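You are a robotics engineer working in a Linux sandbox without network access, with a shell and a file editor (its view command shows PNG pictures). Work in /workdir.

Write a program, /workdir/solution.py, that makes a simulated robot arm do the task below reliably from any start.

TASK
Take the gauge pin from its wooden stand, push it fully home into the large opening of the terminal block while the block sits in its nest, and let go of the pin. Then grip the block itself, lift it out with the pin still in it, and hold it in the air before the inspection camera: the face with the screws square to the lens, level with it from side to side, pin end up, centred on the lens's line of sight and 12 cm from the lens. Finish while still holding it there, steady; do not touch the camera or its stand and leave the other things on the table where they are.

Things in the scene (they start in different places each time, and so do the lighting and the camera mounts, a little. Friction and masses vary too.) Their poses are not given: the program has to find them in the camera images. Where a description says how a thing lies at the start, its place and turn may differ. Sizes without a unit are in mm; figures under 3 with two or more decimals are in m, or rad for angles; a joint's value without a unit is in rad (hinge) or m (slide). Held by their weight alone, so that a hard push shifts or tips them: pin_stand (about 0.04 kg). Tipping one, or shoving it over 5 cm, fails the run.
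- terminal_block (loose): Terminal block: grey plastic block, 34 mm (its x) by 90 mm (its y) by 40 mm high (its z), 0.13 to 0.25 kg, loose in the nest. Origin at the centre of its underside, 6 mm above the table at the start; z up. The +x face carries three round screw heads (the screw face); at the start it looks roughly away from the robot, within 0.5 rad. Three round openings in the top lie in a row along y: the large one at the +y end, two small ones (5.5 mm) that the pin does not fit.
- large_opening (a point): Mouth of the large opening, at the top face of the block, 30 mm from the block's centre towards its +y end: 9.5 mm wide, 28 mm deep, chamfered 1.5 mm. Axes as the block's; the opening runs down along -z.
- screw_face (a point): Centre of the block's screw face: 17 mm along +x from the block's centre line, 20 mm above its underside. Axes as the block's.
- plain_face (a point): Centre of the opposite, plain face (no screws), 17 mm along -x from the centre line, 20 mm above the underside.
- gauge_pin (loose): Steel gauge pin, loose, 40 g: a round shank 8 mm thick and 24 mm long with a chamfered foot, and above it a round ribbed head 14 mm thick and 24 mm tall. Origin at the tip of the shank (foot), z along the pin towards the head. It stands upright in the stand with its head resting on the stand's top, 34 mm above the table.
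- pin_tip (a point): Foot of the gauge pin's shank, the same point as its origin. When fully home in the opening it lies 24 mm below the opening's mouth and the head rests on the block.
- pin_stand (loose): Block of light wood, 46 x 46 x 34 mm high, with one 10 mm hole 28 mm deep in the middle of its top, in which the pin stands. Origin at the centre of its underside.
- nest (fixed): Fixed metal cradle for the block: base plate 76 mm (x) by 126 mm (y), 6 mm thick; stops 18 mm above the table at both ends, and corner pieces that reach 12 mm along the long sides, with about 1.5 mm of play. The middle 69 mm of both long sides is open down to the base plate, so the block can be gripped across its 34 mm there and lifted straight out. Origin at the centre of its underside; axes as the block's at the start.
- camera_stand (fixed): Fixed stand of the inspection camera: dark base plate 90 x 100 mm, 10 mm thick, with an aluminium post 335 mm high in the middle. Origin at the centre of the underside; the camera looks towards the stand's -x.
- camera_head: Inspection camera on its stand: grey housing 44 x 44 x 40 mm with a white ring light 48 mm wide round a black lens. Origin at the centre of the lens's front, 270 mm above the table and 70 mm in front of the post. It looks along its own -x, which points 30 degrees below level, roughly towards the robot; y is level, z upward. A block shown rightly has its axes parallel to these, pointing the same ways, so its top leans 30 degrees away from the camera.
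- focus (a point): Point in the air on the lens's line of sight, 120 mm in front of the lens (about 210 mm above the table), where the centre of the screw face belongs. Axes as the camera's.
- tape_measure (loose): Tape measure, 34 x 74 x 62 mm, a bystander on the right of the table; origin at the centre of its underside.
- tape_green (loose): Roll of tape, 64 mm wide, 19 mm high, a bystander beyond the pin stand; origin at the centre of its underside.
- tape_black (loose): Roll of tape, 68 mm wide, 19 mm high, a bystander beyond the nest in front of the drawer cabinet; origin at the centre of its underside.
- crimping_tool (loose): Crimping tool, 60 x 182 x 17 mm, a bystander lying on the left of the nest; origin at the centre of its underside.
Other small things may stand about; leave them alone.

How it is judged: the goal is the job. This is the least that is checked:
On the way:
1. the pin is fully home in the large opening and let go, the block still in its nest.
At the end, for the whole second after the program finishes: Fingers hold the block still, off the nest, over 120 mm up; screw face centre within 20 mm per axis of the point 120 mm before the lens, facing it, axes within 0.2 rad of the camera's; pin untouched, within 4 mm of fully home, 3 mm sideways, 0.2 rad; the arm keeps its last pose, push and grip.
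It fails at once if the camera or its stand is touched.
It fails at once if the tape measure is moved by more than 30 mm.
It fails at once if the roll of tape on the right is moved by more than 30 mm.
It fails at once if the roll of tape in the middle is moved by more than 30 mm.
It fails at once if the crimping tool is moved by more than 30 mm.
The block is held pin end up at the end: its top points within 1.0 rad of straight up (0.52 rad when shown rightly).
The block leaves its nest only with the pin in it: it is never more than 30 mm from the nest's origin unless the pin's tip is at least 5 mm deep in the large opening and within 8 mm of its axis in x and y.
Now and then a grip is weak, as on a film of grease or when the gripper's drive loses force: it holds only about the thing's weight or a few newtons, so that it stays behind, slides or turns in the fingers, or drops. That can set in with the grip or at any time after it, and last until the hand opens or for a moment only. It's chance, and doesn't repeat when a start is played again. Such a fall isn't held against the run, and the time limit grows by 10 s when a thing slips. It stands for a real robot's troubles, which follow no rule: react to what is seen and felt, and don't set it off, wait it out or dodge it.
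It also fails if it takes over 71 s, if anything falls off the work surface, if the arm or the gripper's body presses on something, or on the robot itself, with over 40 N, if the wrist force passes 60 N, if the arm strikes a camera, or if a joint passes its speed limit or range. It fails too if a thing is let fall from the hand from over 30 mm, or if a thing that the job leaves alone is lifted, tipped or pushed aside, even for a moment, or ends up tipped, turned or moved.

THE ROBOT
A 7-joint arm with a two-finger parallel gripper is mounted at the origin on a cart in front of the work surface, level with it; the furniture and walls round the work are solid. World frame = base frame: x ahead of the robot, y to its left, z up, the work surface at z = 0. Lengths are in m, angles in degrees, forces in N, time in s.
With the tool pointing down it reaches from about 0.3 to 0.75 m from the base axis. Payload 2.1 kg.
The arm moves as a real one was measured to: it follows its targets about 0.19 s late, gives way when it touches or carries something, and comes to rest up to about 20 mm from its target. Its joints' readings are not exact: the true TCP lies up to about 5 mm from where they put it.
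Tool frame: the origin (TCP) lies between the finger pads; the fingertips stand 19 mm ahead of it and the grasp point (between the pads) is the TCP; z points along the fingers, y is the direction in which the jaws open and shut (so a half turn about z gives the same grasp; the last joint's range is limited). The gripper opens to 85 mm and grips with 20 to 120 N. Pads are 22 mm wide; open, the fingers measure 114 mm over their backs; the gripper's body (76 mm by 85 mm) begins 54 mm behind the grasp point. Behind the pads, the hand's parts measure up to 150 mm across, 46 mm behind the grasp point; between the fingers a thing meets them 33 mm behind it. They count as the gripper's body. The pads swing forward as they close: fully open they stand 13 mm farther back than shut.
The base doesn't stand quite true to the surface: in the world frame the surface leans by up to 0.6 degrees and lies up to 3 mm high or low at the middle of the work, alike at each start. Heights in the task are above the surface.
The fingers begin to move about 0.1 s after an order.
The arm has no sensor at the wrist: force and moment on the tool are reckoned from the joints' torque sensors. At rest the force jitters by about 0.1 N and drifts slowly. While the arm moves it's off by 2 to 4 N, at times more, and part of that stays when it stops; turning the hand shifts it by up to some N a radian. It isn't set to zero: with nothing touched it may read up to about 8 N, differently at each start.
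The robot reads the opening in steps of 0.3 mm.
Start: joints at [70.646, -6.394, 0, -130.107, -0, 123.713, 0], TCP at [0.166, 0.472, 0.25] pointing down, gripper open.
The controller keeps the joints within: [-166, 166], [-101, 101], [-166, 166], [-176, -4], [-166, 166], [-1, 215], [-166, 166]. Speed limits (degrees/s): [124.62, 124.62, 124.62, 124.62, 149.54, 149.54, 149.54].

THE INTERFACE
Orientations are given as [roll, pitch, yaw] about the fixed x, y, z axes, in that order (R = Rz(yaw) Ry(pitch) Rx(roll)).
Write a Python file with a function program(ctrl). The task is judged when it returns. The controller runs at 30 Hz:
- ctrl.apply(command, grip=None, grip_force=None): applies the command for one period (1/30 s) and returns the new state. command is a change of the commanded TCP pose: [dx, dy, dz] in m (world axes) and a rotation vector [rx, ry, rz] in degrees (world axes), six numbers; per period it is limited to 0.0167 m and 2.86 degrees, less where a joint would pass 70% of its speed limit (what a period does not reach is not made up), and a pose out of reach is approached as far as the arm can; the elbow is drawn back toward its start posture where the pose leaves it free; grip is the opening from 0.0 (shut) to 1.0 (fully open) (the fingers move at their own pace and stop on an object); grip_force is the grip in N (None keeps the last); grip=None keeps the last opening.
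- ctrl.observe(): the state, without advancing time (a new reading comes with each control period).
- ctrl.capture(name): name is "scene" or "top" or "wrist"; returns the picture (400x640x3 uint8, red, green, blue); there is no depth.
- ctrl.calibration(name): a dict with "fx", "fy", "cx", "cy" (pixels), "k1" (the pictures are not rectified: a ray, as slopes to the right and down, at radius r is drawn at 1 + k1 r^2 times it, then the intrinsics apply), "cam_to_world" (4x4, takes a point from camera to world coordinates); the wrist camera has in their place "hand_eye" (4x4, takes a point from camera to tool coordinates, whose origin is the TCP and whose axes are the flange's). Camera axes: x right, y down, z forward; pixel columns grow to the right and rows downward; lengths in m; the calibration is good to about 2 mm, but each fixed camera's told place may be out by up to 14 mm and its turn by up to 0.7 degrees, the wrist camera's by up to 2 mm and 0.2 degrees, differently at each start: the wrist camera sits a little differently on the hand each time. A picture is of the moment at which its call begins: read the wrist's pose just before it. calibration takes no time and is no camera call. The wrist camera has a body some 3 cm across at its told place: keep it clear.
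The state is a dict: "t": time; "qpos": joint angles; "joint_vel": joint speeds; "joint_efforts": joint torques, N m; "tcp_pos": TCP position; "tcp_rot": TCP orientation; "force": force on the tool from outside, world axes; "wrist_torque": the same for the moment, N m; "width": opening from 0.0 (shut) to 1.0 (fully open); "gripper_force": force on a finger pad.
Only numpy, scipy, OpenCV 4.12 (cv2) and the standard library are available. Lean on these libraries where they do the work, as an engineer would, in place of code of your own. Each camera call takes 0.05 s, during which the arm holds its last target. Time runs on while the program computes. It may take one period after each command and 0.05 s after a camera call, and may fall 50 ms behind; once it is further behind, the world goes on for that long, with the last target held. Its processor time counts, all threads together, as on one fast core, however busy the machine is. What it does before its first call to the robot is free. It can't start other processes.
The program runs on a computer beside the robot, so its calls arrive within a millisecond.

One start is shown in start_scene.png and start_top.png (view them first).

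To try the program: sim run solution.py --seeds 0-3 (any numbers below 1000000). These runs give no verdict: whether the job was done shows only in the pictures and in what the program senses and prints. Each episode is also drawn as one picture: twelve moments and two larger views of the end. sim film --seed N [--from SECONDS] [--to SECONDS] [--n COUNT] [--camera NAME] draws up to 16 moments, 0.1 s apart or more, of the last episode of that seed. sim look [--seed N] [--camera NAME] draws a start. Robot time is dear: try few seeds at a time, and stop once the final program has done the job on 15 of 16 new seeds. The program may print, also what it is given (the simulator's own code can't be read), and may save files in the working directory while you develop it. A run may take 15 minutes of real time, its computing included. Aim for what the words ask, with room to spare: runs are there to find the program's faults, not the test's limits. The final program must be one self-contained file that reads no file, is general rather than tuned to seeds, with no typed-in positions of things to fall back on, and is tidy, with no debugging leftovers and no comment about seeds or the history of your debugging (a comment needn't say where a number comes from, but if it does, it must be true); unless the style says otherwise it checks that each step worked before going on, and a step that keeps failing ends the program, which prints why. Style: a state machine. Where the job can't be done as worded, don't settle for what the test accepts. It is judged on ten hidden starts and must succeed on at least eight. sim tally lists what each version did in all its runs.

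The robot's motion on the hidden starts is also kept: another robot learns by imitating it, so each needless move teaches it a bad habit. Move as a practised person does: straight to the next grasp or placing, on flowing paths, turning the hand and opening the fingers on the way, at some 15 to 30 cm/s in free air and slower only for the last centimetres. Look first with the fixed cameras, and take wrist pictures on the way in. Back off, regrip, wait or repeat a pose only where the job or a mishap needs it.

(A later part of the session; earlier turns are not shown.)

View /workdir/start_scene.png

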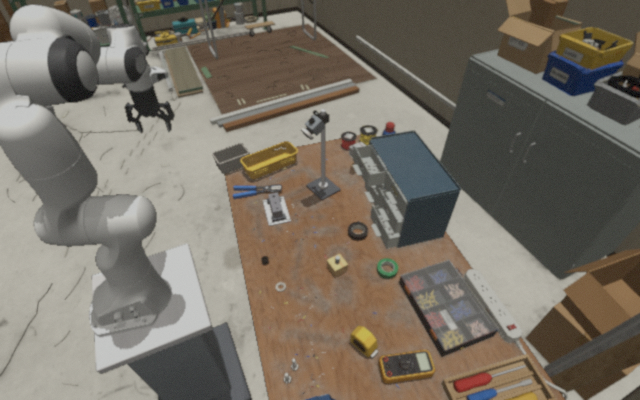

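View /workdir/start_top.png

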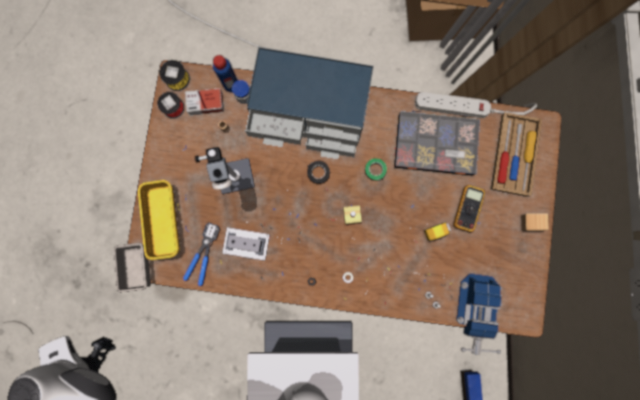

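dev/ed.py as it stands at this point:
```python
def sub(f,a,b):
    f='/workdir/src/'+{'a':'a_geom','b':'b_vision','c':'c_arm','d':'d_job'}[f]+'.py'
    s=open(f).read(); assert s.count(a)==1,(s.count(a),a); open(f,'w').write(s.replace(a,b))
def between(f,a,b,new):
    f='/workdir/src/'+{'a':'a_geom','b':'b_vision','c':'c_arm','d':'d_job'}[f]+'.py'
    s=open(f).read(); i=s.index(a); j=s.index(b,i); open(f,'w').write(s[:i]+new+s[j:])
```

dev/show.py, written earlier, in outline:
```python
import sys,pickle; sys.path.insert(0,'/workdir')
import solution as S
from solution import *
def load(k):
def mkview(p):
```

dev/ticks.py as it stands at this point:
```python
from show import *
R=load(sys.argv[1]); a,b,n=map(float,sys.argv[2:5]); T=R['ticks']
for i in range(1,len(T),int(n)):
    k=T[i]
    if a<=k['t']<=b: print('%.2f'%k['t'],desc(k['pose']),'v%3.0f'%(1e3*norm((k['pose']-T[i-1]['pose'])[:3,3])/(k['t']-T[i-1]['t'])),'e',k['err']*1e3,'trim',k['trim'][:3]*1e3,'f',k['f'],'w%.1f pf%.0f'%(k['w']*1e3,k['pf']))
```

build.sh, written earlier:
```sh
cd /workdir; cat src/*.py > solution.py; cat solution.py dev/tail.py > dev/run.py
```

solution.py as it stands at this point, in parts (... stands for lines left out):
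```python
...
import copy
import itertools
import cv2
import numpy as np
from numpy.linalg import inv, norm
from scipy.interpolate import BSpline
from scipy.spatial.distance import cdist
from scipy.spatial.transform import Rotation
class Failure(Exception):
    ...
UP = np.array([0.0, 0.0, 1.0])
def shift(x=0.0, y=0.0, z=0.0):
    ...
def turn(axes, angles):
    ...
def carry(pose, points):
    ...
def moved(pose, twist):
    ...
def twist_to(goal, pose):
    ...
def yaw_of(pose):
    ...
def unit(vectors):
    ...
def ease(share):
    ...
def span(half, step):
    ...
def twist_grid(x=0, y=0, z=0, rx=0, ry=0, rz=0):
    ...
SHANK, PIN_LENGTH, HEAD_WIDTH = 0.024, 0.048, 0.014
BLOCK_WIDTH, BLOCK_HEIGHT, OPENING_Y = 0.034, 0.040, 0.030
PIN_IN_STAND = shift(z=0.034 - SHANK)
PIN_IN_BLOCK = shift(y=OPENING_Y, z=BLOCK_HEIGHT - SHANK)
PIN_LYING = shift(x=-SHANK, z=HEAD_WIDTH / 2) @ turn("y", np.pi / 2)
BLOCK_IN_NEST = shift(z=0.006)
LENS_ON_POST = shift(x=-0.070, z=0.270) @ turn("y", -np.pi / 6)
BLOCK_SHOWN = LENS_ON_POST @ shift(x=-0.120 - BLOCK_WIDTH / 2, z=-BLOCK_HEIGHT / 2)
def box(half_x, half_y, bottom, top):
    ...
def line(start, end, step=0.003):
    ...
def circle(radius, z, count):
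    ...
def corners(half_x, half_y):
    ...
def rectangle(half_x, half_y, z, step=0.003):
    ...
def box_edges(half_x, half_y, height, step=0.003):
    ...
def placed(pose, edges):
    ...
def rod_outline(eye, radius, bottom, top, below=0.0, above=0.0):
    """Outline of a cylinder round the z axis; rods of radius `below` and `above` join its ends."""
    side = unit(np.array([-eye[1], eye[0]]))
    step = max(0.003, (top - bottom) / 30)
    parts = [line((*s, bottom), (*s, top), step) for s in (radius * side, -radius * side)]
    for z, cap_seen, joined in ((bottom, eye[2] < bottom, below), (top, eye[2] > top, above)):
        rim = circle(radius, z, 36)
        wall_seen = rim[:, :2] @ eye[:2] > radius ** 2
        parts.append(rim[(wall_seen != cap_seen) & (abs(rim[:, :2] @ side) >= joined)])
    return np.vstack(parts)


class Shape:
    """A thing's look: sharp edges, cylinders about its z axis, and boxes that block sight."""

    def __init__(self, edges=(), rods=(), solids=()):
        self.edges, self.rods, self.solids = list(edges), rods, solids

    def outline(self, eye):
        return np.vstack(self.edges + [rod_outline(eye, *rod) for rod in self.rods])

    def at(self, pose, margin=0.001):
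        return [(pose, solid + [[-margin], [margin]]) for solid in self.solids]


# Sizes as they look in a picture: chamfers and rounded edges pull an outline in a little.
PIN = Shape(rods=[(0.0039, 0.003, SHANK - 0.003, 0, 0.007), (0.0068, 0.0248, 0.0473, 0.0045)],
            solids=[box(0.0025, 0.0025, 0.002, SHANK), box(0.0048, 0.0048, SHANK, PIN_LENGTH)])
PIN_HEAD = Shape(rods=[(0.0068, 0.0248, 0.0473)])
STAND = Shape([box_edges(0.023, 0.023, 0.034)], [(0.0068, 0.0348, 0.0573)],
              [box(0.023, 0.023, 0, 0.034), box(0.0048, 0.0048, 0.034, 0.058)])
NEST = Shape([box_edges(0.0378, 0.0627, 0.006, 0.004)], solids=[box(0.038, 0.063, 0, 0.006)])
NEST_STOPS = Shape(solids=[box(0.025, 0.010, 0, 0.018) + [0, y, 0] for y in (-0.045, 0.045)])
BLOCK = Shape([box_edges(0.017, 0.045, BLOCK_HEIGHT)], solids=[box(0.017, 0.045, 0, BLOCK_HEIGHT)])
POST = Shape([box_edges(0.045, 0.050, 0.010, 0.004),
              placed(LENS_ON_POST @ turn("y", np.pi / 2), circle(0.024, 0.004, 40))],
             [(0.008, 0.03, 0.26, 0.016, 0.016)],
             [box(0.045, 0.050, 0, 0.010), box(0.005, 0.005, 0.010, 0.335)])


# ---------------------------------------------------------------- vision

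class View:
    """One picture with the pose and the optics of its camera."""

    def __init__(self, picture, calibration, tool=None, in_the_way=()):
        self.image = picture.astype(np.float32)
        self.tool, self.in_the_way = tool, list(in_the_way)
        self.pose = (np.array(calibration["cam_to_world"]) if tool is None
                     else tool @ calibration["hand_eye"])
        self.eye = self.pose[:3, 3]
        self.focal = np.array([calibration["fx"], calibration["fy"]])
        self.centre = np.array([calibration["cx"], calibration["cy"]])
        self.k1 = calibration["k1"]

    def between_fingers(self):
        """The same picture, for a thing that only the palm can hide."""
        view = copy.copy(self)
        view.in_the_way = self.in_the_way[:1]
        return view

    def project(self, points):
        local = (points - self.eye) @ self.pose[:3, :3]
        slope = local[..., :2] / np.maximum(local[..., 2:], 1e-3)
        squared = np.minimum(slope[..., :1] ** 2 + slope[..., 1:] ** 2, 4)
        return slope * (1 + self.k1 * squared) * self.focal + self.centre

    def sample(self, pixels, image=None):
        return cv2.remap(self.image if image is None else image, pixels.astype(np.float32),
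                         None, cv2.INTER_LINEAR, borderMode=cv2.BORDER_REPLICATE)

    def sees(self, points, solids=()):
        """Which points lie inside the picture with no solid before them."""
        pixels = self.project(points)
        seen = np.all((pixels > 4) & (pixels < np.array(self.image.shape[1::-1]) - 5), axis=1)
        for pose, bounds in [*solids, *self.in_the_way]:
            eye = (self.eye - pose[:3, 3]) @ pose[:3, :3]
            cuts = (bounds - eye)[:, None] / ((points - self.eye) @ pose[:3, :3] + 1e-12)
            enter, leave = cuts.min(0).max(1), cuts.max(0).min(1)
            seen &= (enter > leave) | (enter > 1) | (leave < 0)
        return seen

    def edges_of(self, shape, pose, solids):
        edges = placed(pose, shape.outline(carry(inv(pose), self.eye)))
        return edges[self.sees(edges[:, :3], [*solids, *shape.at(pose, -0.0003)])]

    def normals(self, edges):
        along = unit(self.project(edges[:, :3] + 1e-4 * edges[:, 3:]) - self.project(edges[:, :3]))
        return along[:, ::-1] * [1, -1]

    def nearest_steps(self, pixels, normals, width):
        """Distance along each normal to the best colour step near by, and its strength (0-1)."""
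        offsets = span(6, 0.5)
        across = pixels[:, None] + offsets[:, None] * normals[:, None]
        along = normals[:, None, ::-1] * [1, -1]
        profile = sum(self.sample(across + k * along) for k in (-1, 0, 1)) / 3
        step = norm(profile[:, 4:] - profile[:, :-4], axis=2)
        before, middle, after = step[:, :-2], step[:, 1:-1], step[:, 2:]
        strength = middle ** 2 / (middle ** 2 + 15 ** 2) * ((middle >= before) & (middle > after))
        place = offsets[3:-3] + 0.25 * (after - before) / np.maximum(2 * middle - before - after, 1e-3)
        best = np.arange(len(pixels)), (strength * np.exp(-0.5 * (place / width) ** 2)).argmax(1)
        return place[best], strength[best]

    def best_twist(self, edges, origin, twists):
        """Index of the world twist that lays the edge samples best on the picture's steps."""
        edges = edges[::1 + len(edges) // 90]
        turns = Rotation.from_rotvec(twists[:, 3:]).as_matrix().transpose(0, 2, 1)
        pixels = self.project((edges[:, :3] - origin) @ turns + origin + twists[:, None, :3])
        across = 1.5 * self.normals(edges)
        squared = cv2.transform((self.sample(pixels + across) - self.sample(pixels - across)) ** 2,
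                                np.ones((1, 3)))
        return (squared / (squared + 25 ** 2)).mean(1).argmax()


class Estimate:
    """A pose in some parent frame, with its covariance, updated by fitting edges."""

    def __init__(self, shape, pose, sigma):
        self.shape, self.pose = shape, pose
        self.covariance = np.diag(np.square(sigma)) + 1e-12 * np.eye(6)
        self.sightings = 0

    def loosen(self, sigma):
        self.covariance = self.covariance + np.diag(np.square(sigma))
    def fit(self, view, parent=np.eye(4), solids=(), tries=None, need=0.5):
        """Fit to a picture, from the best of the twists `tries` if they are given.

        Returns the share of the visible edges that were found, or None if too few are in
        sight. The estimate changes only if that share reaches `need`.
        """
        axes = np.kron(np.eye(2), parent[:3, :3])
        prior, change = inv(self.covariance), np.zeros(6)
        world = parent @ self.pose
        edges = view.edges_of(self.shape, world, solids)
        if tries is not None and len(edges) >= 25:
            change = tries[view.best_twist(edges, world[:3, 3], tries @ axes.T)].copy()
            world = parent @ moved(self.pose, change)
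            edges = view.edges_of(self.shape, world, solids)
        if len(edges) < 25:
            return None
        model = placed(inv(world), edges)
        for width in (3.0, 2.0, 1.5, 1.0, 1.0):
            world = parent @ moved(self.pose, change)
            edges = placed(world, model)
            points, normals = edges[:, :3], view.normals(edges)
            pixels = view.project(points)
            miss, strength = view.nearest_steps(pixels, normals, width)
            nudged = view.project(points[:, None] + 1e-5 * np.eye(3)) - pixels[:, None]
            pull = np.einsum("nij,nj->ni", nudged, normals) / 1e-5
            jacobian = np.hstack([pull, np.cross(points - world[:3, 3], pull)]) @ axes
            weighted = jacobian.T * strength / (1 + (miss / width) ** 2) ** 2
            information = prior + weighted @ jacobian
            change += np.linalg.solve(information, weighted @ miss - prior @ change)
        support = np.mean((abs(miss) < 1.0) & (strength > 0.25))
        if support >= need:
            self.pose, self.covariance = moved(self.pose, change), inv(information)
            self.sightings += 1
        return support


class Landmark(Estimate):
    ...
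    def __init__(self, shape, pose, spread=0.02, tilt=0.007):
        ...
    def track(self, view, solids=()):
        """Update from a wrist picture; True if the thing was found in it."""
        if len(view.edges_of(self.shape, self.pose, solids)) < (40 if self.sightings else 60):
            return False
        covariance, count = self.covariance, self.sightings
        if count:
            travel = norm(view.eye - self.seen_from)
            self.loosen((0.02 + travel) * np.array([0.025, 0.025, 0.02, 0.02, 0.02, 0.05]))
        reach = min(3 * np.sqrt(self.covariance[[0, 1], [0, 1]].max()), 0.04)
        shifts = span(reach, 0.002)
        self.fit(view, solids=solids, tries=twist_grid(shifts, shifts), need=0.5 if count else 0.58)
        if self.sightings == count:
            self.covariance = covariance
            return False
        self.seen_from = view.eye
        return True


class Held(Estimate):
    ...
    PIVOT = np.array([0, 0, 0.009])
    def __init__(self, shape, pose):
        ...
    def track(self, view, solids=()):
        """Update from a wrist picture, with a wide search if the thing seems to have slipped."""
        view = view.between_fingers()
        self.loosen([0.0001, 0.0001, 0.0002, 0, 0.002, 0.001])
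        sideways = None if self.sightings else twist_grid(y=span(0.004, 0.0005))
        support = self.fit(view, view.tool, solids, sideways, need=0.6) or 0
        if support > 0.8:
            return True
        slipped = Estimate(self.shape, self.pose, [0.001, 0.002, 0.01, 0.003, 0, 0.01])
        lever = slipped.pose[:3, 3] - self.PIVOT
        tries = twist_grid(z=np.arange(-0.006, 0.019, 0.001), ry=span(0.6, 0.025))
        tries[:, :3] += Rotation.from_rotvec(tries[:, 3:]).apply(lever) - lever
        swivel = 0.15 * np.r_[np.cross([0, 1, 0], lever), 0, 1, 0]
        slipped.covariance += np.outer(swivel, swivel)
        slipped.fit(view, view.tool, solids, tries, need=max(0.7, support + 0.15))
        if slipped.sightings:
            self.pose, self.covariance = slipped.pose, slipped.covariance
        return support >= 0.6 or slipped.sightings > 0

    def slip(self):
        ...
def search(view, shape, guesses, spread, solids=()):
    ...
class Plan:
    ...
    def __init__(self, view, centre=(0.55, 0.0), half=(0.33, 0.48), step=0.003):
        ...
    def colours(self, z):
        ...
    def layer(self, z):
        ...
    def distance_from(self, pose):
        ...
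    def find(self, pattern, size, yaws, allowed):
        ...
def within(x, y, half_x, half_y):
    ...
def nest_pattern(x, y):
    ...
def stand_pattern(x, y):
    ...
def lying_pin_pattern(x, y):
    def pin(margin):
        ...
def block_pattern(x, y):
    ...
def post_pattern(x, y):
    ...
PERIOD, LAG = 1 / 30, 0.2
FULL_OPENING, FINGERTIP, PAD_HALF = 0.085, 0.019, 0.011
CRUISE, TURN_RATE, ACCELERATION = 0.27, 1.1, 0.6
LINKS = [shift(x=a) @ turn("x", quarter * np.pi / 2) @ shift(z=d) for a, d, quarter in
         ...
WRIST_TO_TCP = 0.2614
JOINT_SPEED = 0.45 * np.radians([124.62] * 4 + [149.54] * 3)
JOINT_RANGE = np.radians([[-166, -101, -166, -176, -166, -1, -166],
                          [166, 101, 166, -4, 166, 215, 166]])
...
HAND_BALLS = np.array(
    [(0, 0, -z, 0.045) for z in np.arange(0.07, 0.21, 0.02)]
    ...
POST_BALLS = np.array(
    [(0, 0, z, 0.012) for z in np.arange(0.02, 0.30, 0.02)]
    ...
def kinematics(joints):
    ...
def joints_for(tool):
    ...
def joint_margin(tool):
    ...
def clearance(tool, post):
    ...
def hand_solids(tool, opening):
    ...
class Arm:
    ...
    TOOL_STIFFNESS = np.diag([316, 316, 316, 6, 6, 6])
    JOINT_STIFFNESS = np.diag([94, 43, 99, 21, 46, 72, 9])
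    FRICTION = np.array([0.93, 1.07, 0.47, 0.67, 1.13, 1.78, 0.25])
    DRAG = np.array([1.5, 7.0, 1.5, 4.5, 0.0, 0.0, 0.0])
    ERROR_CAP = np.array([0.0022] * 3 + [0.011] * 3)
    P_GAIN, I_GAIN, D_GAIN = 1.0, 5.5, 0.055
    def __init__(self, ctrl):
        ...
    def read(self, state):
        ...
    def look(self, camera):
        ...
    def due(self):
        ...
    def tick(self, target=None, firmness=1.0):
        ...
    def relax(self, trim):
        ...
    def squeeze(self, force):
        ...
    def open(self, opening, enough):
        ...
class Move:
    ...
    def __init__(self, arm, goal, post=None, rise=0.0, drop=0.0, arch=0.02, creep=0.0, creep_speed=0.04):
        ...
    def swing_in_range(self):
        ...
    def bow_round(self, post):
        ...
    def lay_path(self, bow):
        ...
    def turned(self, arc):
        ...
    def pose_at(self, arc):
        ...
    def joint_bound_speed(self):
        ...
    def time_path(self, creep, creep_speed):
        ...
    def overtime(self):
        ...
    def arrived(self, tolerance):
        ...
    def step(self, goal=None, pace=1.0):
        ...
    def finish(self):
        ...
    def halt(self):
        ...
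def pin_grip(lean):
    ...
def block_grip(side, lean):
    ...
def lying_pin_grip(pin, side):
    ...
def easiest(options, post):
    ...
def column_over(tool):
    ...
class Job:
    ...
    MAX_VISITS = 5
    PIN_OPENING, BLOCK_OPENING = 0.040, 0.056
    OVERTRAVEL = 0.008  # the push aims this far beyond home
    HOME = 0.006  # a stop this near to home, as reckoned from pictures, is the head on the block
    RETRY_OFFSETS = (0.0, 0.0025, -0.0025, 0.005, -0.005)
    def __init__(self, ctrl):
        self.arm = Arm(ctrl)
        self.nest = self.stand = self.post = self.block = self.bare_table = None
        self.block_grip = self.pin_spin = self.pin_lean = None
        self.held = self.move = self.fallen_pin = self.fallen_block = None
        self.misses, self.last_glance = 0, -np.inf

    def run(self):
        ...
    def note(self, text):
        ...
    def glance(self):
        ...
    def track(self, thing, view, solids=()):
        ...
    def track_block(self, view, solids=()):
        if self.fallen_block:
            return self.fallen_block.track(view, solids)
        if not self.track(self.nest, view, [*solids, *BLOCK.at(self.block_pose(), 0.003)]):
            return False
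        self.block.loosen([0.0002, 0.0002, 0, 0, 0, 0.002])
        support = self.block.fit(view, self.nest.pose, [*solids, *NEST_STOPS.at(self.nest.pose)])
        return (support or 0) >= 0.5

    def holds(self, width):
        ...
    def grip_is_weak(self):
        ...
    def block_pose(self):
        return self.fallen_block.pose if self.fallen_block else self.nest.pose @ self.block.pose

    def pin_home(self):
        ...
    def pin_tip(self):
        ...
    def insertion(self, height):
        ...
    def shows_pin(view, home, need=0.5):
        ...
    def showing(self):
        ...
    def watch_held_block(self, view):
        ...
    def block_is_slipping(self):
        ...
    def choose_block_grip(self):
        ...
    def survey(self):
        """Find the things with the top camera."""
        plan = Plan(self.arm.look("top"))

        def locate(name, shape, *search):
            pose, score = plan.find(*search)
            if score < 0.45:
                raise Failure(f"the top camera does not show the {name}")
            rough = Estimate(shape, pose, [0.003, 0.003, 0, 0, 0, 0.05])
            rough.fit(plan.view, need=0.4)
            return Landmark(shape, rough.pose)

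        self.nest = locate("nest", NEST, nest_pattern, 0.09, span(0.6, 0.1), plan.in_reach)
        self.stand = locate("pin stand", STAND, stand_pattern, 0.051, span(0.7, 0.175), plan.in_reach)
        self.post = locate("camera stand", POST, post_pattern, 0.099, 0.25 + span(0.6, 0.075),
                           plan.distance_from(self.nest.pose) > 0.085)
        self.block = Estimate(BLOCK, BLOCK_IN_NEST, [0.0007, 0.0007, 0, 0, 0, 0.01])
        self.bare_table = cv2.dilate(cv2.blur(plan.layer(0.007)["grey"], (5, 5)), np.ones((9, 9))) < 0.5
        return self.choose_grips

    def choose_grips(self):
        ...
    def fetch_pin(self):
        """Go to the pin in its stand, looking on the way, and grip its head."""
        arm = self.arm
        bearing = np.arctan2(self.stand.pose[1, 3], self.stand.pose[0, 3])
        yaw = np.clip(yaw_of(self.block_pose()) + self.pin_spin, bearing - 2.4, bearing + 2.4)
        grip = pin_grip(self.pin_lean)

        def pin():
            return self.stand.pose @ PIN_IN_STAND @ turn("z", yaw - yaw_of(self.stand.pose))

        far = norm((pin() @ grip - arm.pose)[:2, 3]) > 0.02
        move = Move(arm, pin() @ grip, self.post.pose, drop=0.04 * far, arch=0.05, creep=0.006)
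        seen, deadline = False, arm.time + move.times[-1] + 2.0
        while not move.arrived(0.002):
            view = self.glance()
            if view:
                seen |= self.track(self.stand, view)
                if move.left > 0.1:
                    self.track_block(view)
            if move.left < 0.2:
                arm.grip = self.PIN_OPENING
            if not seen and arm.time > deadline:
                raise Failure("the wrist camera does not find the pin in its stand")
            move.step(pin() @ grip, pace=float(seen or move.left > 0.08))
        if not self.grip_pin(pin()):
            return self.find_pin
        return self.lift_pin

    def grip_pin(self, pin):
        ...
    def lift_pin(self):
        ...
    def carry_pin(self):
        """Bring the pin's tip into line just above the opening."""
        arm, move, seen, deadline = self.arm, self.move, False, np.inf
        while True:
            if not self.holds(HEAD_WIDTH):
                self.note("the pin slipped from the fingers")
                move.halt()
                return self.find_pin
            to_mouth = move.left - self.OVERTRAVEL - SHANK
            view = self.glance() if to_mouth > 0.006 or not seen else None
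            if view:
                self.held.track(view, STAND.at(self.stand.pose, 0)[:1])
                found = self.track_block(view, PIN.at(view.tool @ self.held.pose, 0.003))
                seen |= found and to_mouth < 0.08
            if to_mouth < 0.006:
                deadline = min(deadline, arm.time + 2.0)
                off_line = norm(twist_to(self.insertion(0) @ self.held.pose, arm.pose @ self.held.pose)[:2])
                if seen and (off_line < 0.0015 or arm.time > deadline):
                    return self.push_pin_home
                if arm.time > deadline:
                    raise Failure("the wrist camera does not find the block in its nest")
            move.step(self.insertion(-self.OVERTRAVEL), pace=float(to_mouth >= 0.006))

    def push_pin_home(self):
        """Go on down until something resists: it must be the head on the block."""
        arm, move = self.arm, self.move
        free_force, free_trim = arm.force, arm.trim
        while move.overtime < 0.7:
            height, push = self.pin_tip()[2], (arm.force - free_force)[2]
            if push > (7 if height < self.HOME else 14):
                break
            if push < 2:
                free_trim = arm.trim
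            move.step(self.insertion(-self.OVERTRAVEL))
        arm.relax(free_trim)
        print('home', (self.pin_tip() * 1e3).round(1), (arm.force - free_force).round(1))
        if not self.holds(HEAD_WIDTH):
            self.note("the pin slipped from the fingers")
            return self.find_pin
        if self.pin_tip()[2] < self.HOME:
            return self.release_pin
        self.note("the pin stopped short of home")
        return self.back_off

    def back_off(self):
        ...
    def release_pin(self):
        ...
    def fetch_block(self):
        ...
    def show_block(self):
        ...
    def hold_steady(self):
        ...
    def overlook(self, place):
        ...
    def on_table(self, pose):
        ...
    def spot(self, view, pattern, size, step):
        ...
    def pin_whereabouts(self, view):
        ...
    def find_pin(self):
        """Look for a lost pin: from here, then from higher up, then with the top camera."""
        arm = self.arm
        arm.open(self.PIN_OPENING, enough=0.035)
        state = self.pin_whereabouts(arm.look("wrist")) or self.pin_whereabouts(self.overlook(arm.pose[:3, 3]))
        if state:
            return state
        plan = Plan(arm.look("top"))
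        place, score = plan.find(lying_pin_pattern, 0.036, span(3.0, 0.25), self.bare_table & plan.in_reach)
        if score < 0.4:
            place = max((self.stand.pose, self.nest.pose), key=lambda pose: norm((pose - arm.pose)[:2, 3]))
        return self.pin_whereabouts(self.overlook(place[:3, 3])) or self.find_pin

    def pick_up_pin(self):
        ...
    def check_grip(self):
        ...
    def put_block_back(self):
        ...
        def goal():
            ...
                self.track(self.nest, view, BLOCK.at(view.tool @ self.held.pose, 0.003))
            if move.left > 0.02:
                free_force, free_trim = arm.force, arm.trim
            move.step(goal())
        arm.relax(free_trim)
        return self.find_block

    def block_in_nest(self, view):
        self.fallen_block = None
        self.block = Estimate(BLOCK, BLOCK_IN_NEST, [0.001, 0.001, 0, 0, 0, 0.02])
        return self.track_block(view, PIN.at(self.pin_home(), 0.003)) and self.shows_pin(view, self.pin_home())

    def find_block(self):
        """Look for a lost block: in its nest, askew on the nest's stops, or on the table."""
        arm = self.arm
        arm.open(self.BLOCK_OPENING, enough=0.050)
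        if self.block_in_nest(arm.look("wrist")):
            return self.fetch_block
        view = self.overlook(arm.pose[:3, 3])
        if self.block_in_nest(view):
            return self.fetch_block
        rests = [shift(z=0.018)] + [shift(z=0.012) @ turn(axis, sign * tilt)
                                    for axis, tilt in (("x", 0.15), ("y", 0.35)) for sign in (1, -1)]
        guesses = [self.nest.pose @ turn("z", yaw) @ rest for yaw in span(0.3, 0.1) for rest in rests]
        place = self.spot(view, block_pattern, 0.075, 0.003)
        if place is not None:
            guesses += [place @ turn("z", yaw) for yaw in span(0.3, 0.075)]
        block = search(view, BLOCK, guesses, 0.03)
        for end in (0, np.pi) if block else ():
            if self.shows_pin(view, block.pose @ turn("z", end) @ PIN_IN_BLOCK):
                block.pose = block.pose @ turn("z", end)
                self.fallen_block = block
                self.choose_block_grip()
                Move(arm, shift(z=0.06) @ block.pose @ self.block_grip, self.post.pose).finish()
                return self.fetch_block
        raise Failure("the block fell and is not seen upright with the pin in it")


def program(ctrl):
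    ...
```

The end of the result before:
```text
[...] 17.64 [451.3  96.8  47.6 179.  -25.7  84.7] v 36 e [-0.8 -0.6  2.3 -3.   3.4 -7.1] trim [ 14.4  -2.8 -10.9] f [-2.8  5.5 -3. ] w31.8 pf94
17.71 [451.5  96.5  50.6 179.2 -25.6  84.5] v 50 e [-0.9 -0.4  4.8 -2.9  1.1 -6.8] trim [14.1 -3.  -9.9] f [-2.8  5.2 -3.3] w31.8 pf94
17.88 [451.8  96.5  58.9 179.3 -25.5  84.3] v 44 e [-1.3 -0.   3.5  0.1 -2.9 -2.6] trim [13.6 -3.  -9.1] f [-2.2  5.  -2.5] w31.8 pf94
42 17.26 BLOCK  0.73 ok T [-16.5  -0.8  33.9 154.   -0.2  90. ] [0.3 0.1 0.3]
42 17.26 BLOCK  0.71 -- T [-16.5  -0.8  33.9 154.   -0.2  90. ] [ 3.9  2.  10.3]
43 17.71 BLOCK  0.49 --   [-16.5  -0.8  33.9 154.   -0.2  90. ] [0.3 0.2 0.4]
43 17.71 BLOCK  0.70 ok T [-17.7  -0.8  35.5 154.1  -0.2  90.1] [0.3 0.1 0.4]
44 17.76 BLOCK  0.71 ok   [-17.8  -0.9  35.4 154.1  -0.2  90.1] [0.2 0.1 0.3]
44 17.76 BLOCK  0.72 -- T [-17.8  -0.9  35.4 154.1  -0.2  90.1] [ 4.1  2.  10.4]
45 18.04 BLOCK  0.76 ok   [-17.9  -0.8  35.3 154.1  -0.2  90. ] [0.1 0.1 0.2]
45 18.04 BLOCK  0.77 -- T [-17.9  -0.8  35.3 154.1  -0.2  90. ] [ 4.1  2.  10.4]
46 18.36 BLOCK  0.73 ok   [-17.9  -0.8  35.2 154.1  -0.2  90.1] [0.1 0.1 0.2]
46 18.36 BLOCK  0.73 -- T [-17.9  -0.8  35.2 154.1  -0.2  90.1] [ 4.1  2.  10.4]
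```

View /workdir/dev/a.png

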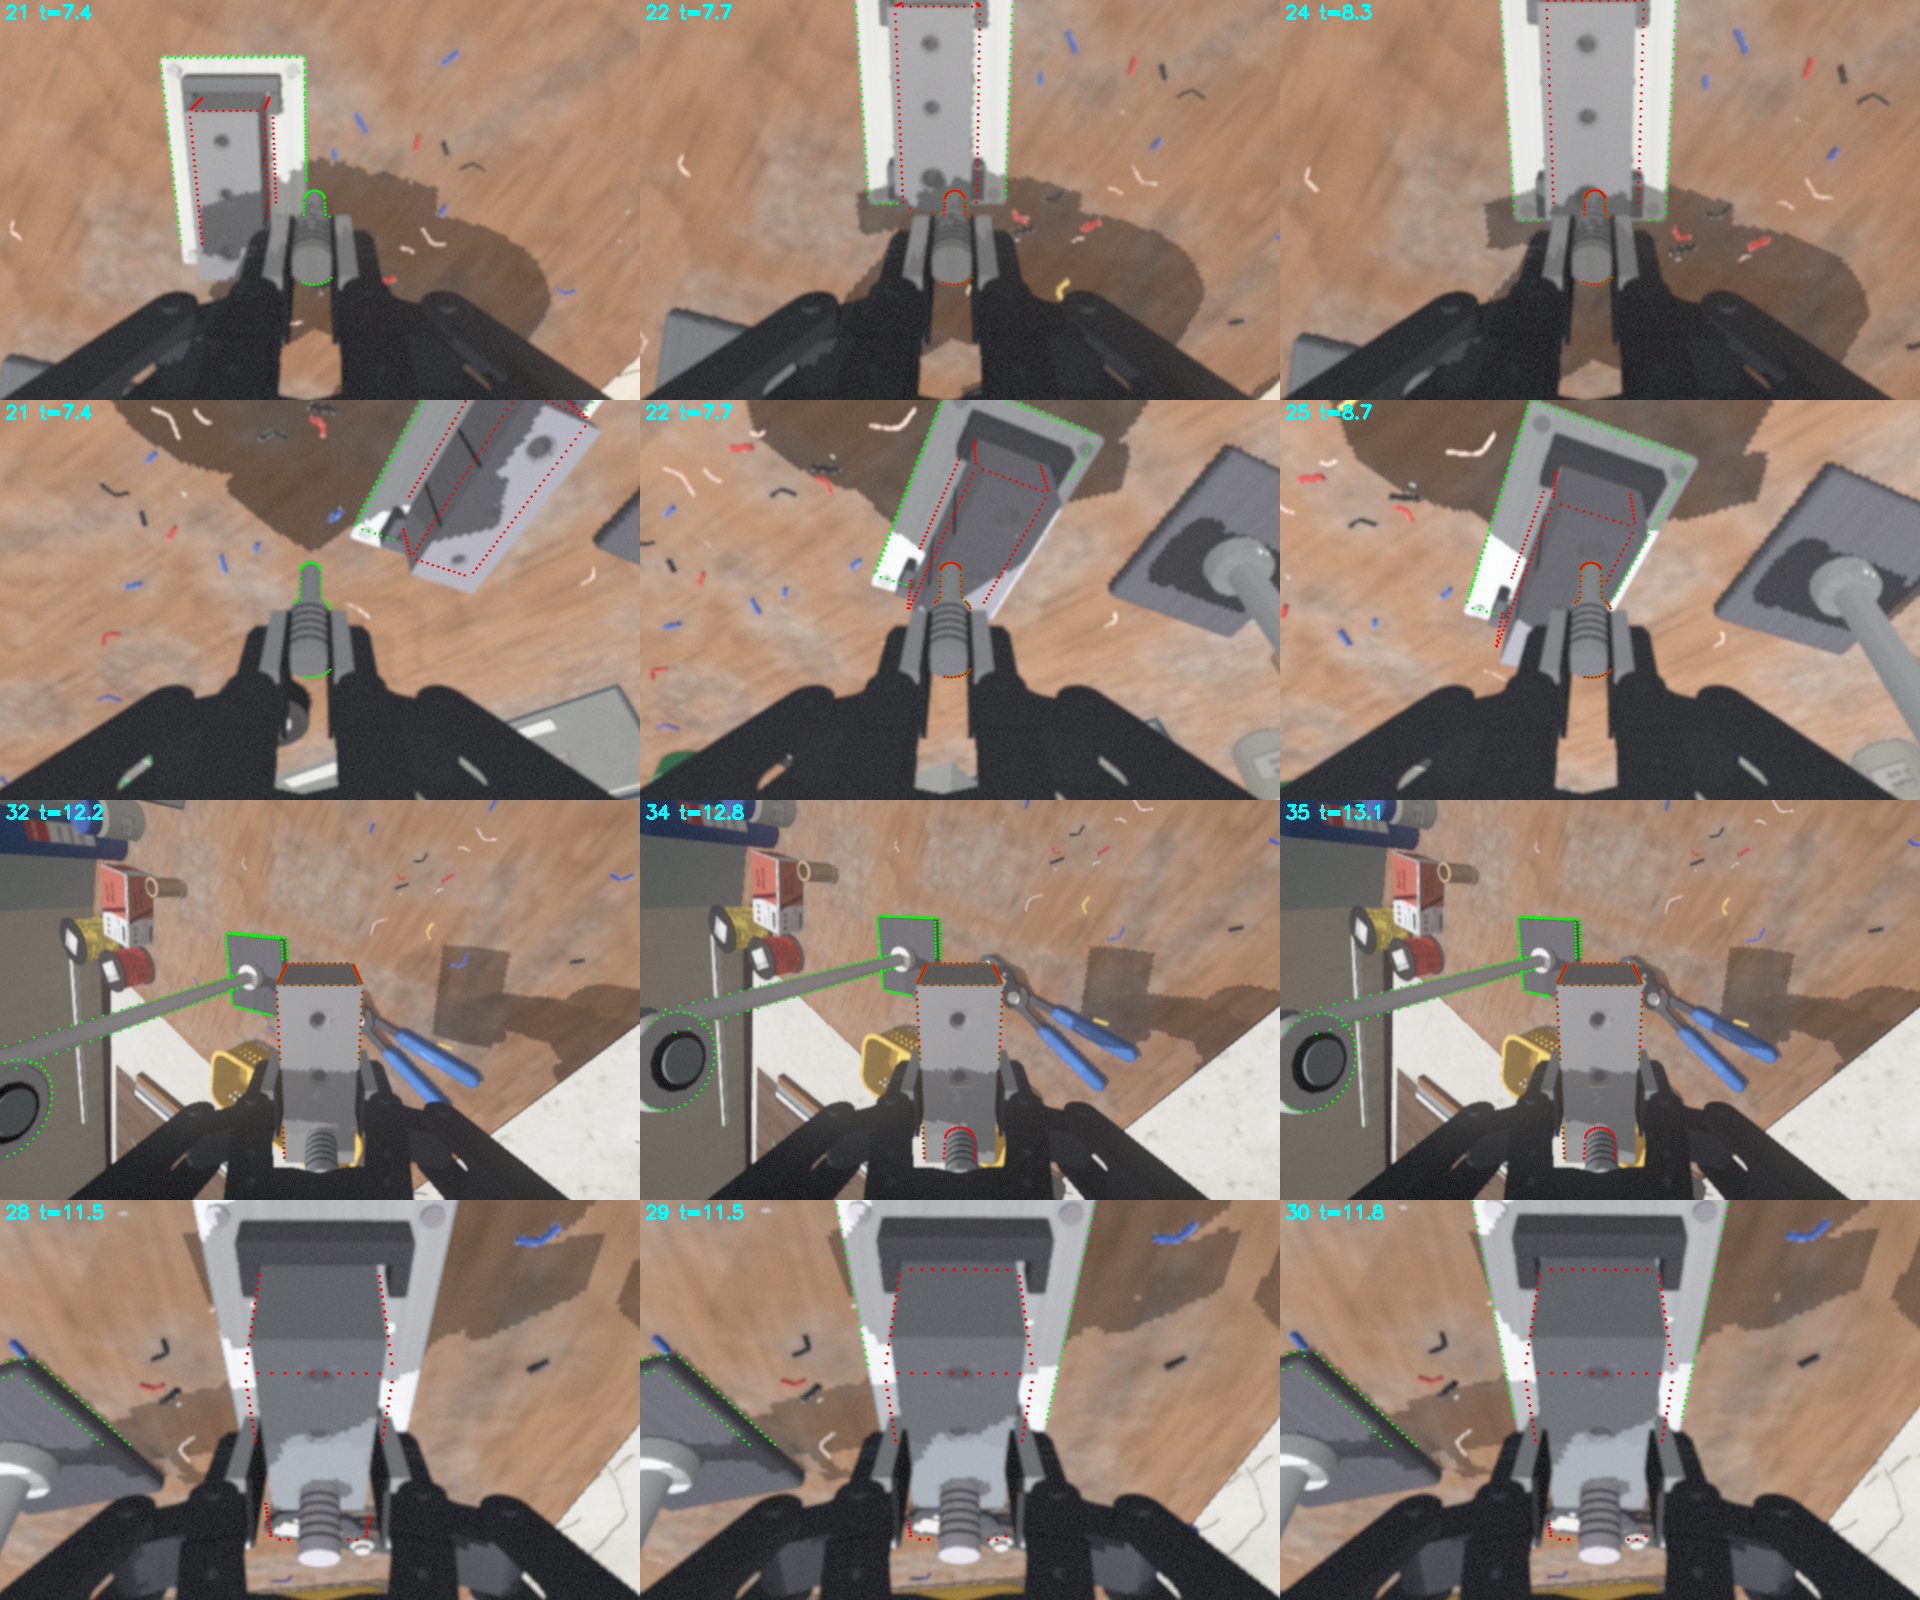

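```bash
cd /workdir/dev; python3 - <<'E'
from ed import *
sub('a',"POST = Shape(",'''FULL_NEST = Shape([*NEST.edges, placed(BLOCK_IN_NEST, BLOCK.edges[0])],
                  solids=[*NEST.solids, *NEST_STOPS.solids, box(0.017, 0.045, 0.006, 0.046)])
POST = Shape(''')
sub('b',"if tries is not None and len(edges) >= 25:","if tries is not None and len(edges) >= self.LEAST_SAMPLES:")
sub('b',"if len(edges) < 25:","if len(edges) < self.LEAST_SAMPLES:")
sub('b','''updated by fitting edges."""
''','''updated by fitting edges."""

    LEAST_SAMPLES = 15
''')
between('b',"        if len(view.edges_of(self.shape, self.pose, solids))","        covariance, count",'''        in_sight = len(view.edges_of(self.shape, self.pose, solids))
        if in_sight < (0.25 if self.sightings else 0.3) * len(self.shape.outline(carry(inv(self.pose), view.eye))):
            return False
''')
sub('b',"self.fit(view, solids=solids, tries=twist_grid(shifts, shifts), need=0.5 if count else 0.58)","heights = span(0.003, 0.003) if reach < 0.025 else 0\n        self.fit(view, solids=solids, tries=twist_grid(shifts, shifts, heights), need=0.58)")
sub('b','''        tries = twist_grid(z=np.arange(-0.006, 0.019, 0.001), ry=span(0.6, 0.025))
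''','''        downward = unit(-view.tool[2, :3] * [1, 0, 1])
        tries = twist_grid(z=np.arange(-0.006, 0.021, 0.001), ry=span(0.6, 0.025))
        tries[:, :3] = tries[:, 2:3] * downward
''')
sub('b',"[0.001, 0.002, 0.01, 0.003, 0, 0.01]","[0.001, 0.002, 0.001, 0.003, 0, 0.01]")
sub('b','''        swivel = 0.15 * np.r_[np.cross([0, 1, 0], lever), 0, 1, 0]
        slipped.covariance += np.outer(swivel, swivel)
''','''        for way in (0.01 * np.r_[downward, 0, 0, 0], 0.15 * np.r_[np.cross([0, 1, 0], lever), 0, 1, 0]):
            slipped.covariance += np.outer(way, way)
''')
sub('b',"need=max(0.7, support + 0.15)","need=max(0.62, support + 0.15)")
sub('d','locate("nest", NEST,','locate("nest", FULL_NEST,')
between('d',"        if not self.track(self.nest, view, [*solids","    def holds",'''        self.nest.shape = FULL_NEST
        if not self.track(self.nest, view, solids):
            return False
        if norm((view.tool - self.nest.pose)[:3, 3]) < 0.14:
            block = Estimate(BLOCK, BLOCK_IN_NEST, [0.0007, 0.0007, 0, 0, 0, 0.01])
            play = twist_grid(span(0.0015, 0.0005), span(0.0015, 0.0005))
            block.fit(view, self.nest.pose, [*solids, *NEST_STOPS.at(self.nest.pose)], play, need=0.6)
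            if block.sightings:
                self.block_in_nest = block.pose
        return True

''')
sub('d',"self.nest.pose @ self.block.pose","self.nest.pose @ self.block_in_nest")
sub('d',"        self.block = Estimate(BLOCK, BLOCK_IN_NEST, [0.0007, 0.0007, 0, 0, 0, 0.01])\n        self.bare","        self.bare")
sub('d',"self.post = self.block = self.bare_table = None","self.post = self.bare_table = None\n        self.block_in_nest = BLOCK_IN_NEST")
sub('d',"        self.block = Estimate(BLOCK, BLOCK_IN_NEST, [0.001, 0.001, 0, 0, 0, 0.02])\n","")
sub('d',"def block_in_nest(self","def block_is_nested(self")
sub('d','self.block_in_nest(arm.look','self.block_is_nested(arm.look');sub('d','self.block_in_nest(view)','self.block_is_nested(view)')
sub('d','''        arm = self.arm
        self.fallen_block = None
''','''        arm = self.arm
        self.fallen_block, self.nest.shape = None, NEST
''')
sub('d','''                free_trim = arm.trim
            move.step(self.insertion(-self.OVERTRAVEL))''','''                free_trim = arm.trim
            move.step(self.insertion(-self.OVERTRAVEL), pace=1.0 if height > 0.013 else 0.55)''')
sub('d','''            if to_mouth < 0.006:
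                deadline''','''            if to_mouth > 0.03:
                free_force, free_trim = arm.force, arm.trim
            elif (arm.force - free_force)[2] > 12:
                self.note("the pin touched down early")
                arm.relax(free_trim)
                return self.back_off
            if to_mouth < 0.006:
                deadline''')
sub('d',"self.arm, self.move, False, np.inf\n","self.arm, self.move, False, np.inf\n        free_force, free_trim = arm.force, arm.trim\n")
E
sh build.sh; cat > replay.py <<'E'
from show import *
import glob,time
keys=sys.argv[1:] or [f[4:-4] for f in glob.glob('rec/*.pkl') if '_' not in f]
for key in keys:
    R=load(key);P=R['pics']
    class A:
        def look(s,n): return mkview(P[0])
    j=Job.__new__(Job);j.arm=A();j.fallen_block=None;j.block_in_nest=BLOCK_IN_NEST;j.survey();o=[];had=False;tm=0
    H={f['pic']:f['pose'] for f in R['fits'] if f['name']=='PIN'}
    fit=Estimate.fit;last={}
    def ff(s,*a,**k): r=fit(s,*a,**k);last[id(s.shape)]=r;return r
    Estimate.fit=ff;fin=None
    for i,p in enumerate(P):
        if p[0]!='wrist':continue
        if p[1]['gripper_force']>0 and p[1]['width']>.3:break
        v=mkview(p);last.clear();t=time.time();j.track(j.stand,v) if not had else 0;had|=i in H
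        ok=j.track_block(v,PIN.at(v.tool@H[i],.003) if i in H else PIN.at(j.pin_home(),.003) if had else []);tm=max(tm,time.time()-t)
        s=last.get(id(FULL_NEST))
        if s: o.append('%d%s:%.1f'%(s*100,'' if ok else '!',j.nest.pose[2,3]*1e3))
        if i in H: fin=desc(j.block_in_nest)[[0,1,5]]
    Estimate.fit=fit
    print(key,fin,'%dms'%(tm*1e3),' '.join(o))
E
python3 replay.py; python3 ticks.py 415391 12 17 5
```

```text
409814 [ 0.1  0.2 -0. ] 18ms 75:2.9 77:1.9 91:0.1 70:-3.0 65:-1.4 78:-0.2 95:0.2 90:0.2 89:0.3 90:0.0 84:0.2
437985 [0.  0.1 0. ] 22ms 93:0.9 92:1.0 92:0.9 82:-0.6 83:0.7 92:0.9 84:0.7 80:0.7 93:0.6 87:0.7
415391 [0.1 0.1 0.1] 17ms 96:6.0 84:4.5 85:3.8 80:0.4 81:-0.7 67:-2.1 82:-0.8 80:-0.3 87:0.9 88:1.6 45!:1.6 48!:1.6 48!:1.6 62:2.6 62:2.4
407574 [ 0.1 -0.  -0. ] 17ms 57!:0.0 65:1.9 67:0.9 63:1.3 60:-2.1 79:-0.1 90:-1.9 93:-2.2 72:-1.7 83:-0.8 81:-1.5 86:-1.1
434052 [-0.  -1.7 -0. ] 18ms 93:3.0 85:2.1 76:-0.9 93:-1.7 68:-3.3 72:-3.4 96:-2.3 96:-1.9 82:-1.8 73:-1.6 80:-1.8 70:-1.6
413899 [0.1 0.  0. ] 14ms 74:3.2 85:3.6 84:2.2 82:0.1 81:-0.8 66:-1.5 84:-0.8 84:-0.7 90:-1.3 89:-0.8 63:0.4 56!:0.4 55!:0.4 63:-0.5 73:-0.2 59:-0.6
411121 [0.1 0.2 0. ] 11ms 88:2.3 82:2.1 83:1.7 94:-2.9 82:-3.3 93:-2.7 94:-1.7 84:-1.8 74:-1.6 83:-1.6 79:-1.6
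423694 [-0.1 -0.1  0.1] 17ms 90:3.5 83:3.2 72:1.2 83:-1.2 74:-0.7 78:-0.6 92:-0.5 94:-0.4 96:-0.5 91:-0.5 89:-0.6 82:-0.5 80:-0.4 92:-0.8 85:-0.4
429554 [0.1 0.2 0.1] 20ms 95:4.8 90:4.5 70:2.7 82:1.1 91:-0.3 80:-0.9 87:-0.4 89:-1.2 83:1.0 88:1.5 51!:1.5 52!:1.5 42!:1.5 51!:1.5 58:1.9
407689 [ 0.1 -0.  -0.5] 13ms 89:5.7 79:4.8 78:3.5 89:0.0 92:-0.7 98:-1.7 89:-0.2 98:0.9 84:0.9 65:1.7 70:1.3 71:0.7 74:0.7
414758 [-0.3  0.1 -0.5] 15ms 78:7.4 87:7.9 75:4.9 81:4.0 85:2.5 93:1.1 91:1.2 84:0.7 75:-2.2 64:-1.3 94:0.1 97:1.4 93:1.3 91:1.0 87:1.3 91:1.4 90:2.0 81:1.6 85:1.5
425069 [ 0.  -0.1 -0.1] 15ms 90:7.1 89:6.5 92:6.0 89:5.9 76:2.7 82:1.4 76:1.6 87:1.6 74:1.6 64:1.3 66:3.1 68:3.3 60:3.8 65:4.6 67:2.8 53!:2.8 65:2.5
430251 [-0.1  0.2  0.1] 12ms 78:3.3 89:2.7 84:2.5 93:1.9 91:-0.8 87:-0.5 93:-0.3 90:-0.4 93:-0.5 92:-0.5 91:-0.4 92:-0.5 92:-0.5
440414 [-0.  -0.7 -0. ] 14ms 69:5.1 80:4.6 83:3.3 84:0.8 93:1.4 82:-0.2 78:0.1 84:1.0 89:1.1 80:1.0 85:0.9 82:0.9 73:1.0 90:0.9 83:0.8
425390 [0.2 0.2 0.1] 17ms 80:0.8 73:2.6 62:1.0 82:-0.2 77:0.1 77:1.0 81:0.9 77:1.3 82:0.9 82:0.7 83:0.6 81:0.5 81:0.4 81:0.3
413797 [-0.   0.1 -0.1] 17ms 69:1.0 81:2.6 81:1.4 80:0.7 66:0.3 90:-0.6 91:-0.6 90:-0.3 91:-0.2 87:-0.6 82:-0.4
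12.01 [452.8  98.4  56.5 178.5 -25.5  84.4] v 28 e [-1.  -0.3  0.  -0.3  2.3  0.8] trim [ 2.7 -5.1 -5.7] f [-16.1  -2.8  34.7] w30.9 pf95
12.18 [451.4  98.8  55.6 178.6 -25.4  84.4] v  8 e [-0.5 -1.3  0.8  1.5  0.9 -0.5] trim [ 2.7 -5.1 -5.7] f [-3.5  4.5  2.4] w48.8 pf0
12.39 [451.2  98.1  55.1 178.7 -25.4  84.4] v  0 e [-0.3 -0.4  1.5  1.5 -0.1  0.2] trim [ 2.6 -5.3 -4.9] f [-3.5  4.2  2.6] w56.0 pf0
12.56 [451.4  99.4  61.7 178.8 -25.5  84.4] v 82 e [-0.2 -1.4  0.6 -0.9 -2.5  0.1] trim [ 2.5 -5.5 -4.7] f [-2.4  4.   1.2] w56.0 pf0
12.72 [453.2  98.5  83.6 178.4 -25.3  84.7] v148 e [-2.1 -1.3 -0.8  1.5  4.5 -4. ] trim [ 2.3 -5.7 -4.8] f [-2.1  4.4  0.4] w56.0 pf0
12.89 [450.5  96.1 106.  178.3 -24.4  84.8] v136 e [-1.1  1.5 -0.9 11.   3.4 -3.8] trim [ 1.8 -5.6 -4.8] f [-1.4  5.1  0.8] w56.0 pf0
13.06 [440.9  96.6 116.8 178.7 -21.5  84.6] v 85 e [-2.4  1.  -2.1  7.1  4.4 -3.6] trim [ 1.2 -5.2 -5.5] f [-0.5  4.  -0.6] w56.0 pf0
13.22 [427.2  98.8 122.1 178.8 -16.5  85.1] v 81 e [-0.4 -2.2 -0.  12.6  1.2 -7.8] trim [ 0.9 -5.4 -5.6] f [-0.2  4.8  1.2] w56.0 pf0
13.39 [412.9  95.9 122.6 179.7 -11.2  84.6] v 94 e [-0.2 -0.2  3.3 19.1 -3.  -8.4] trim [ 0.8 -5.8 -5.3] f [-0.6  3.9  0.2] w56.0 pf0
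13.56 [ 399.5   95.8  127.6 -179.9   -6.2   84.7] v 84 e [ 0.6  1.2  5.3 10.8 -9.1 -7.8] trim [ 1.  -5.5 -4.3] f [-1.9  2.4 -0.4] w56.0 pf0
13.72 [ 396.2  102.7  139.2 -180.    -2.4   84.2] v 91 e [-2.  -0.2  3.7  7.5 -1.7 -1. ] trim [ 0.6 -5.4 -3.7] f [-2.   2.9 -0.4] w56.0 pf0
13.89 [403.8 109.9 151.3 179.9  -0.4  84.6] v 95 e [-0.   1.1  1.8 -6.2  0.4  0. ] trim [ 0.5 -5.2 -2.7] f [-2.3  2.6  0.5] w56.0 pf0
14.06 [ 411.5  116.8  157.  -179.9    0.2   84.1] v 59 e [-0.1  0.4  0.5  3.1 -0.4  1.9] trim [ 0.3 -4.5 -2.3] f [-2.3  3.5  0.2] w56.0 pf0
14.22 [ 414.7  119.1  157.2 -179.9    0.3   84.2] v  4 e [ 0.5 -0.2  2.5  4.4 -1.7  4.7] trim [ 0.5 -4.7 -0.8] f [-2.7  4.  -0.2] w56.0 pf0
14.49 [ 415.7  117.6  158.9 -179.9   -0.    84.2] v  5 e [-0.1  1.5  1.  -0.7 -1.5  4.8] trim [ 0.6 -4.1  0.4] f [-2.5  4.3  0.3] w56.0 pf0
14.71 [ 419.   118.5  151.4 -179.8   -1.5   84.2] v 80 e [  0.6  -2.    0.6 -11.2  -1.4   4.1] trim [ 0.6 -4.1  0.6] f [-2.   4.5  1.9] w56.0 pf0
14.88 [ 425.1  115.4  138.2 -179.6   -5.7   84.1] v 95 e [  4.8  -4.1  -1.   15.1 -11.7   4. ] trim [ 1.3 -4.9  0.4] f [-3.1  6.6  3.5] w56.0 pf0
15.09 [435.5 102.8 123.5 179.9 -12.3  84.1] v 74 e [  3.2   2.2   0.   25.4 -11.6   2.2] trim [ 2.1 -5.1  0.4] f [-1.9  4.   1.8] w56.0 pf0
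15.31 [442.9 104.  111.9 179.  -19.2  84.4] v 86 e [ 6.  -4.2 -3.7 42.1 -7.6  1.3] trim [ 2.9 -4.9 -0. ] f [-2.1  5.1  2.5] w56.0 pf0
15.47 [450.7  92.   96.4 178.7 -21.4  84.4] v131 e [ 1.9  3.6 -4.  64.2 -0.9  2.2] trim [ 3.3 -4.9 -0.4] f [-0.8  3.9  2.5] w56.0 pf0
15.69 [449.   97.6  69.9 178.8 -22.4  84.9] v125 e [ 2.8 -0.7 -4.1 57.6  1.  -4.7] trim [ 3.9 -4.4 -1.3] f [-1.4  6.   2.8] w56.0 pf0
15.86 [448.5  95.6  55.2 179.  -22.8  84.5] v 76 e [ 3.8 -1.1 -1.5 52.  -4.7 -4.4] trim [ 5.2 -5.4 -2.4] f [-0.4  6.4  1.1] w56.0 pf0
16.07 [449.1  92.5  47.2 178.8 -23.5  84.4] v 27 e [ 1.5  3.8 -2.9 37.8  2.  -0.1] trim [ 6.8 -3.3 -4.2] f [-1.6  4.6  1. ] w56.0 pf0
16.29 [447.3  96.9  45.5 179.2 -24.1  84.3] v  7 e [ 3.3 -0.8 -2.7 26.9 -3.7 -2.5] trim [ 8.8 -2.4 -6.5] f [-1.5  4.4  1.9] w56.0 pf0
16.46 [447.6  94.5  44.8 179.3 -24.3  83.9] v 11 e [ 3.1  1.3 -1.7 21.4 -5.7  4.8] trim [11.  -2.2 -8.3] f [-1.6  4.4  2.3] w56.0 pf0
16.68 [448.1  96.4  44.4 179.3 -24.8  84.1] v 11 e [ 2.4  0.1 -1.2 12.5 -3.5  0.3] trim [13.1 -1.3 -9.5] f [-1.3  4.6  1.8] w56.0 pf0
16.89 [449.1  96.6  44.3 179.2 -25.2  84.1] v  8 e [ 1.6 -0.6 -1.   5.5 -2.8  0.1] trim [ 15.   -1.8 -10.5] f [-1.4  4.   1.6] w56.0 pf0
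```

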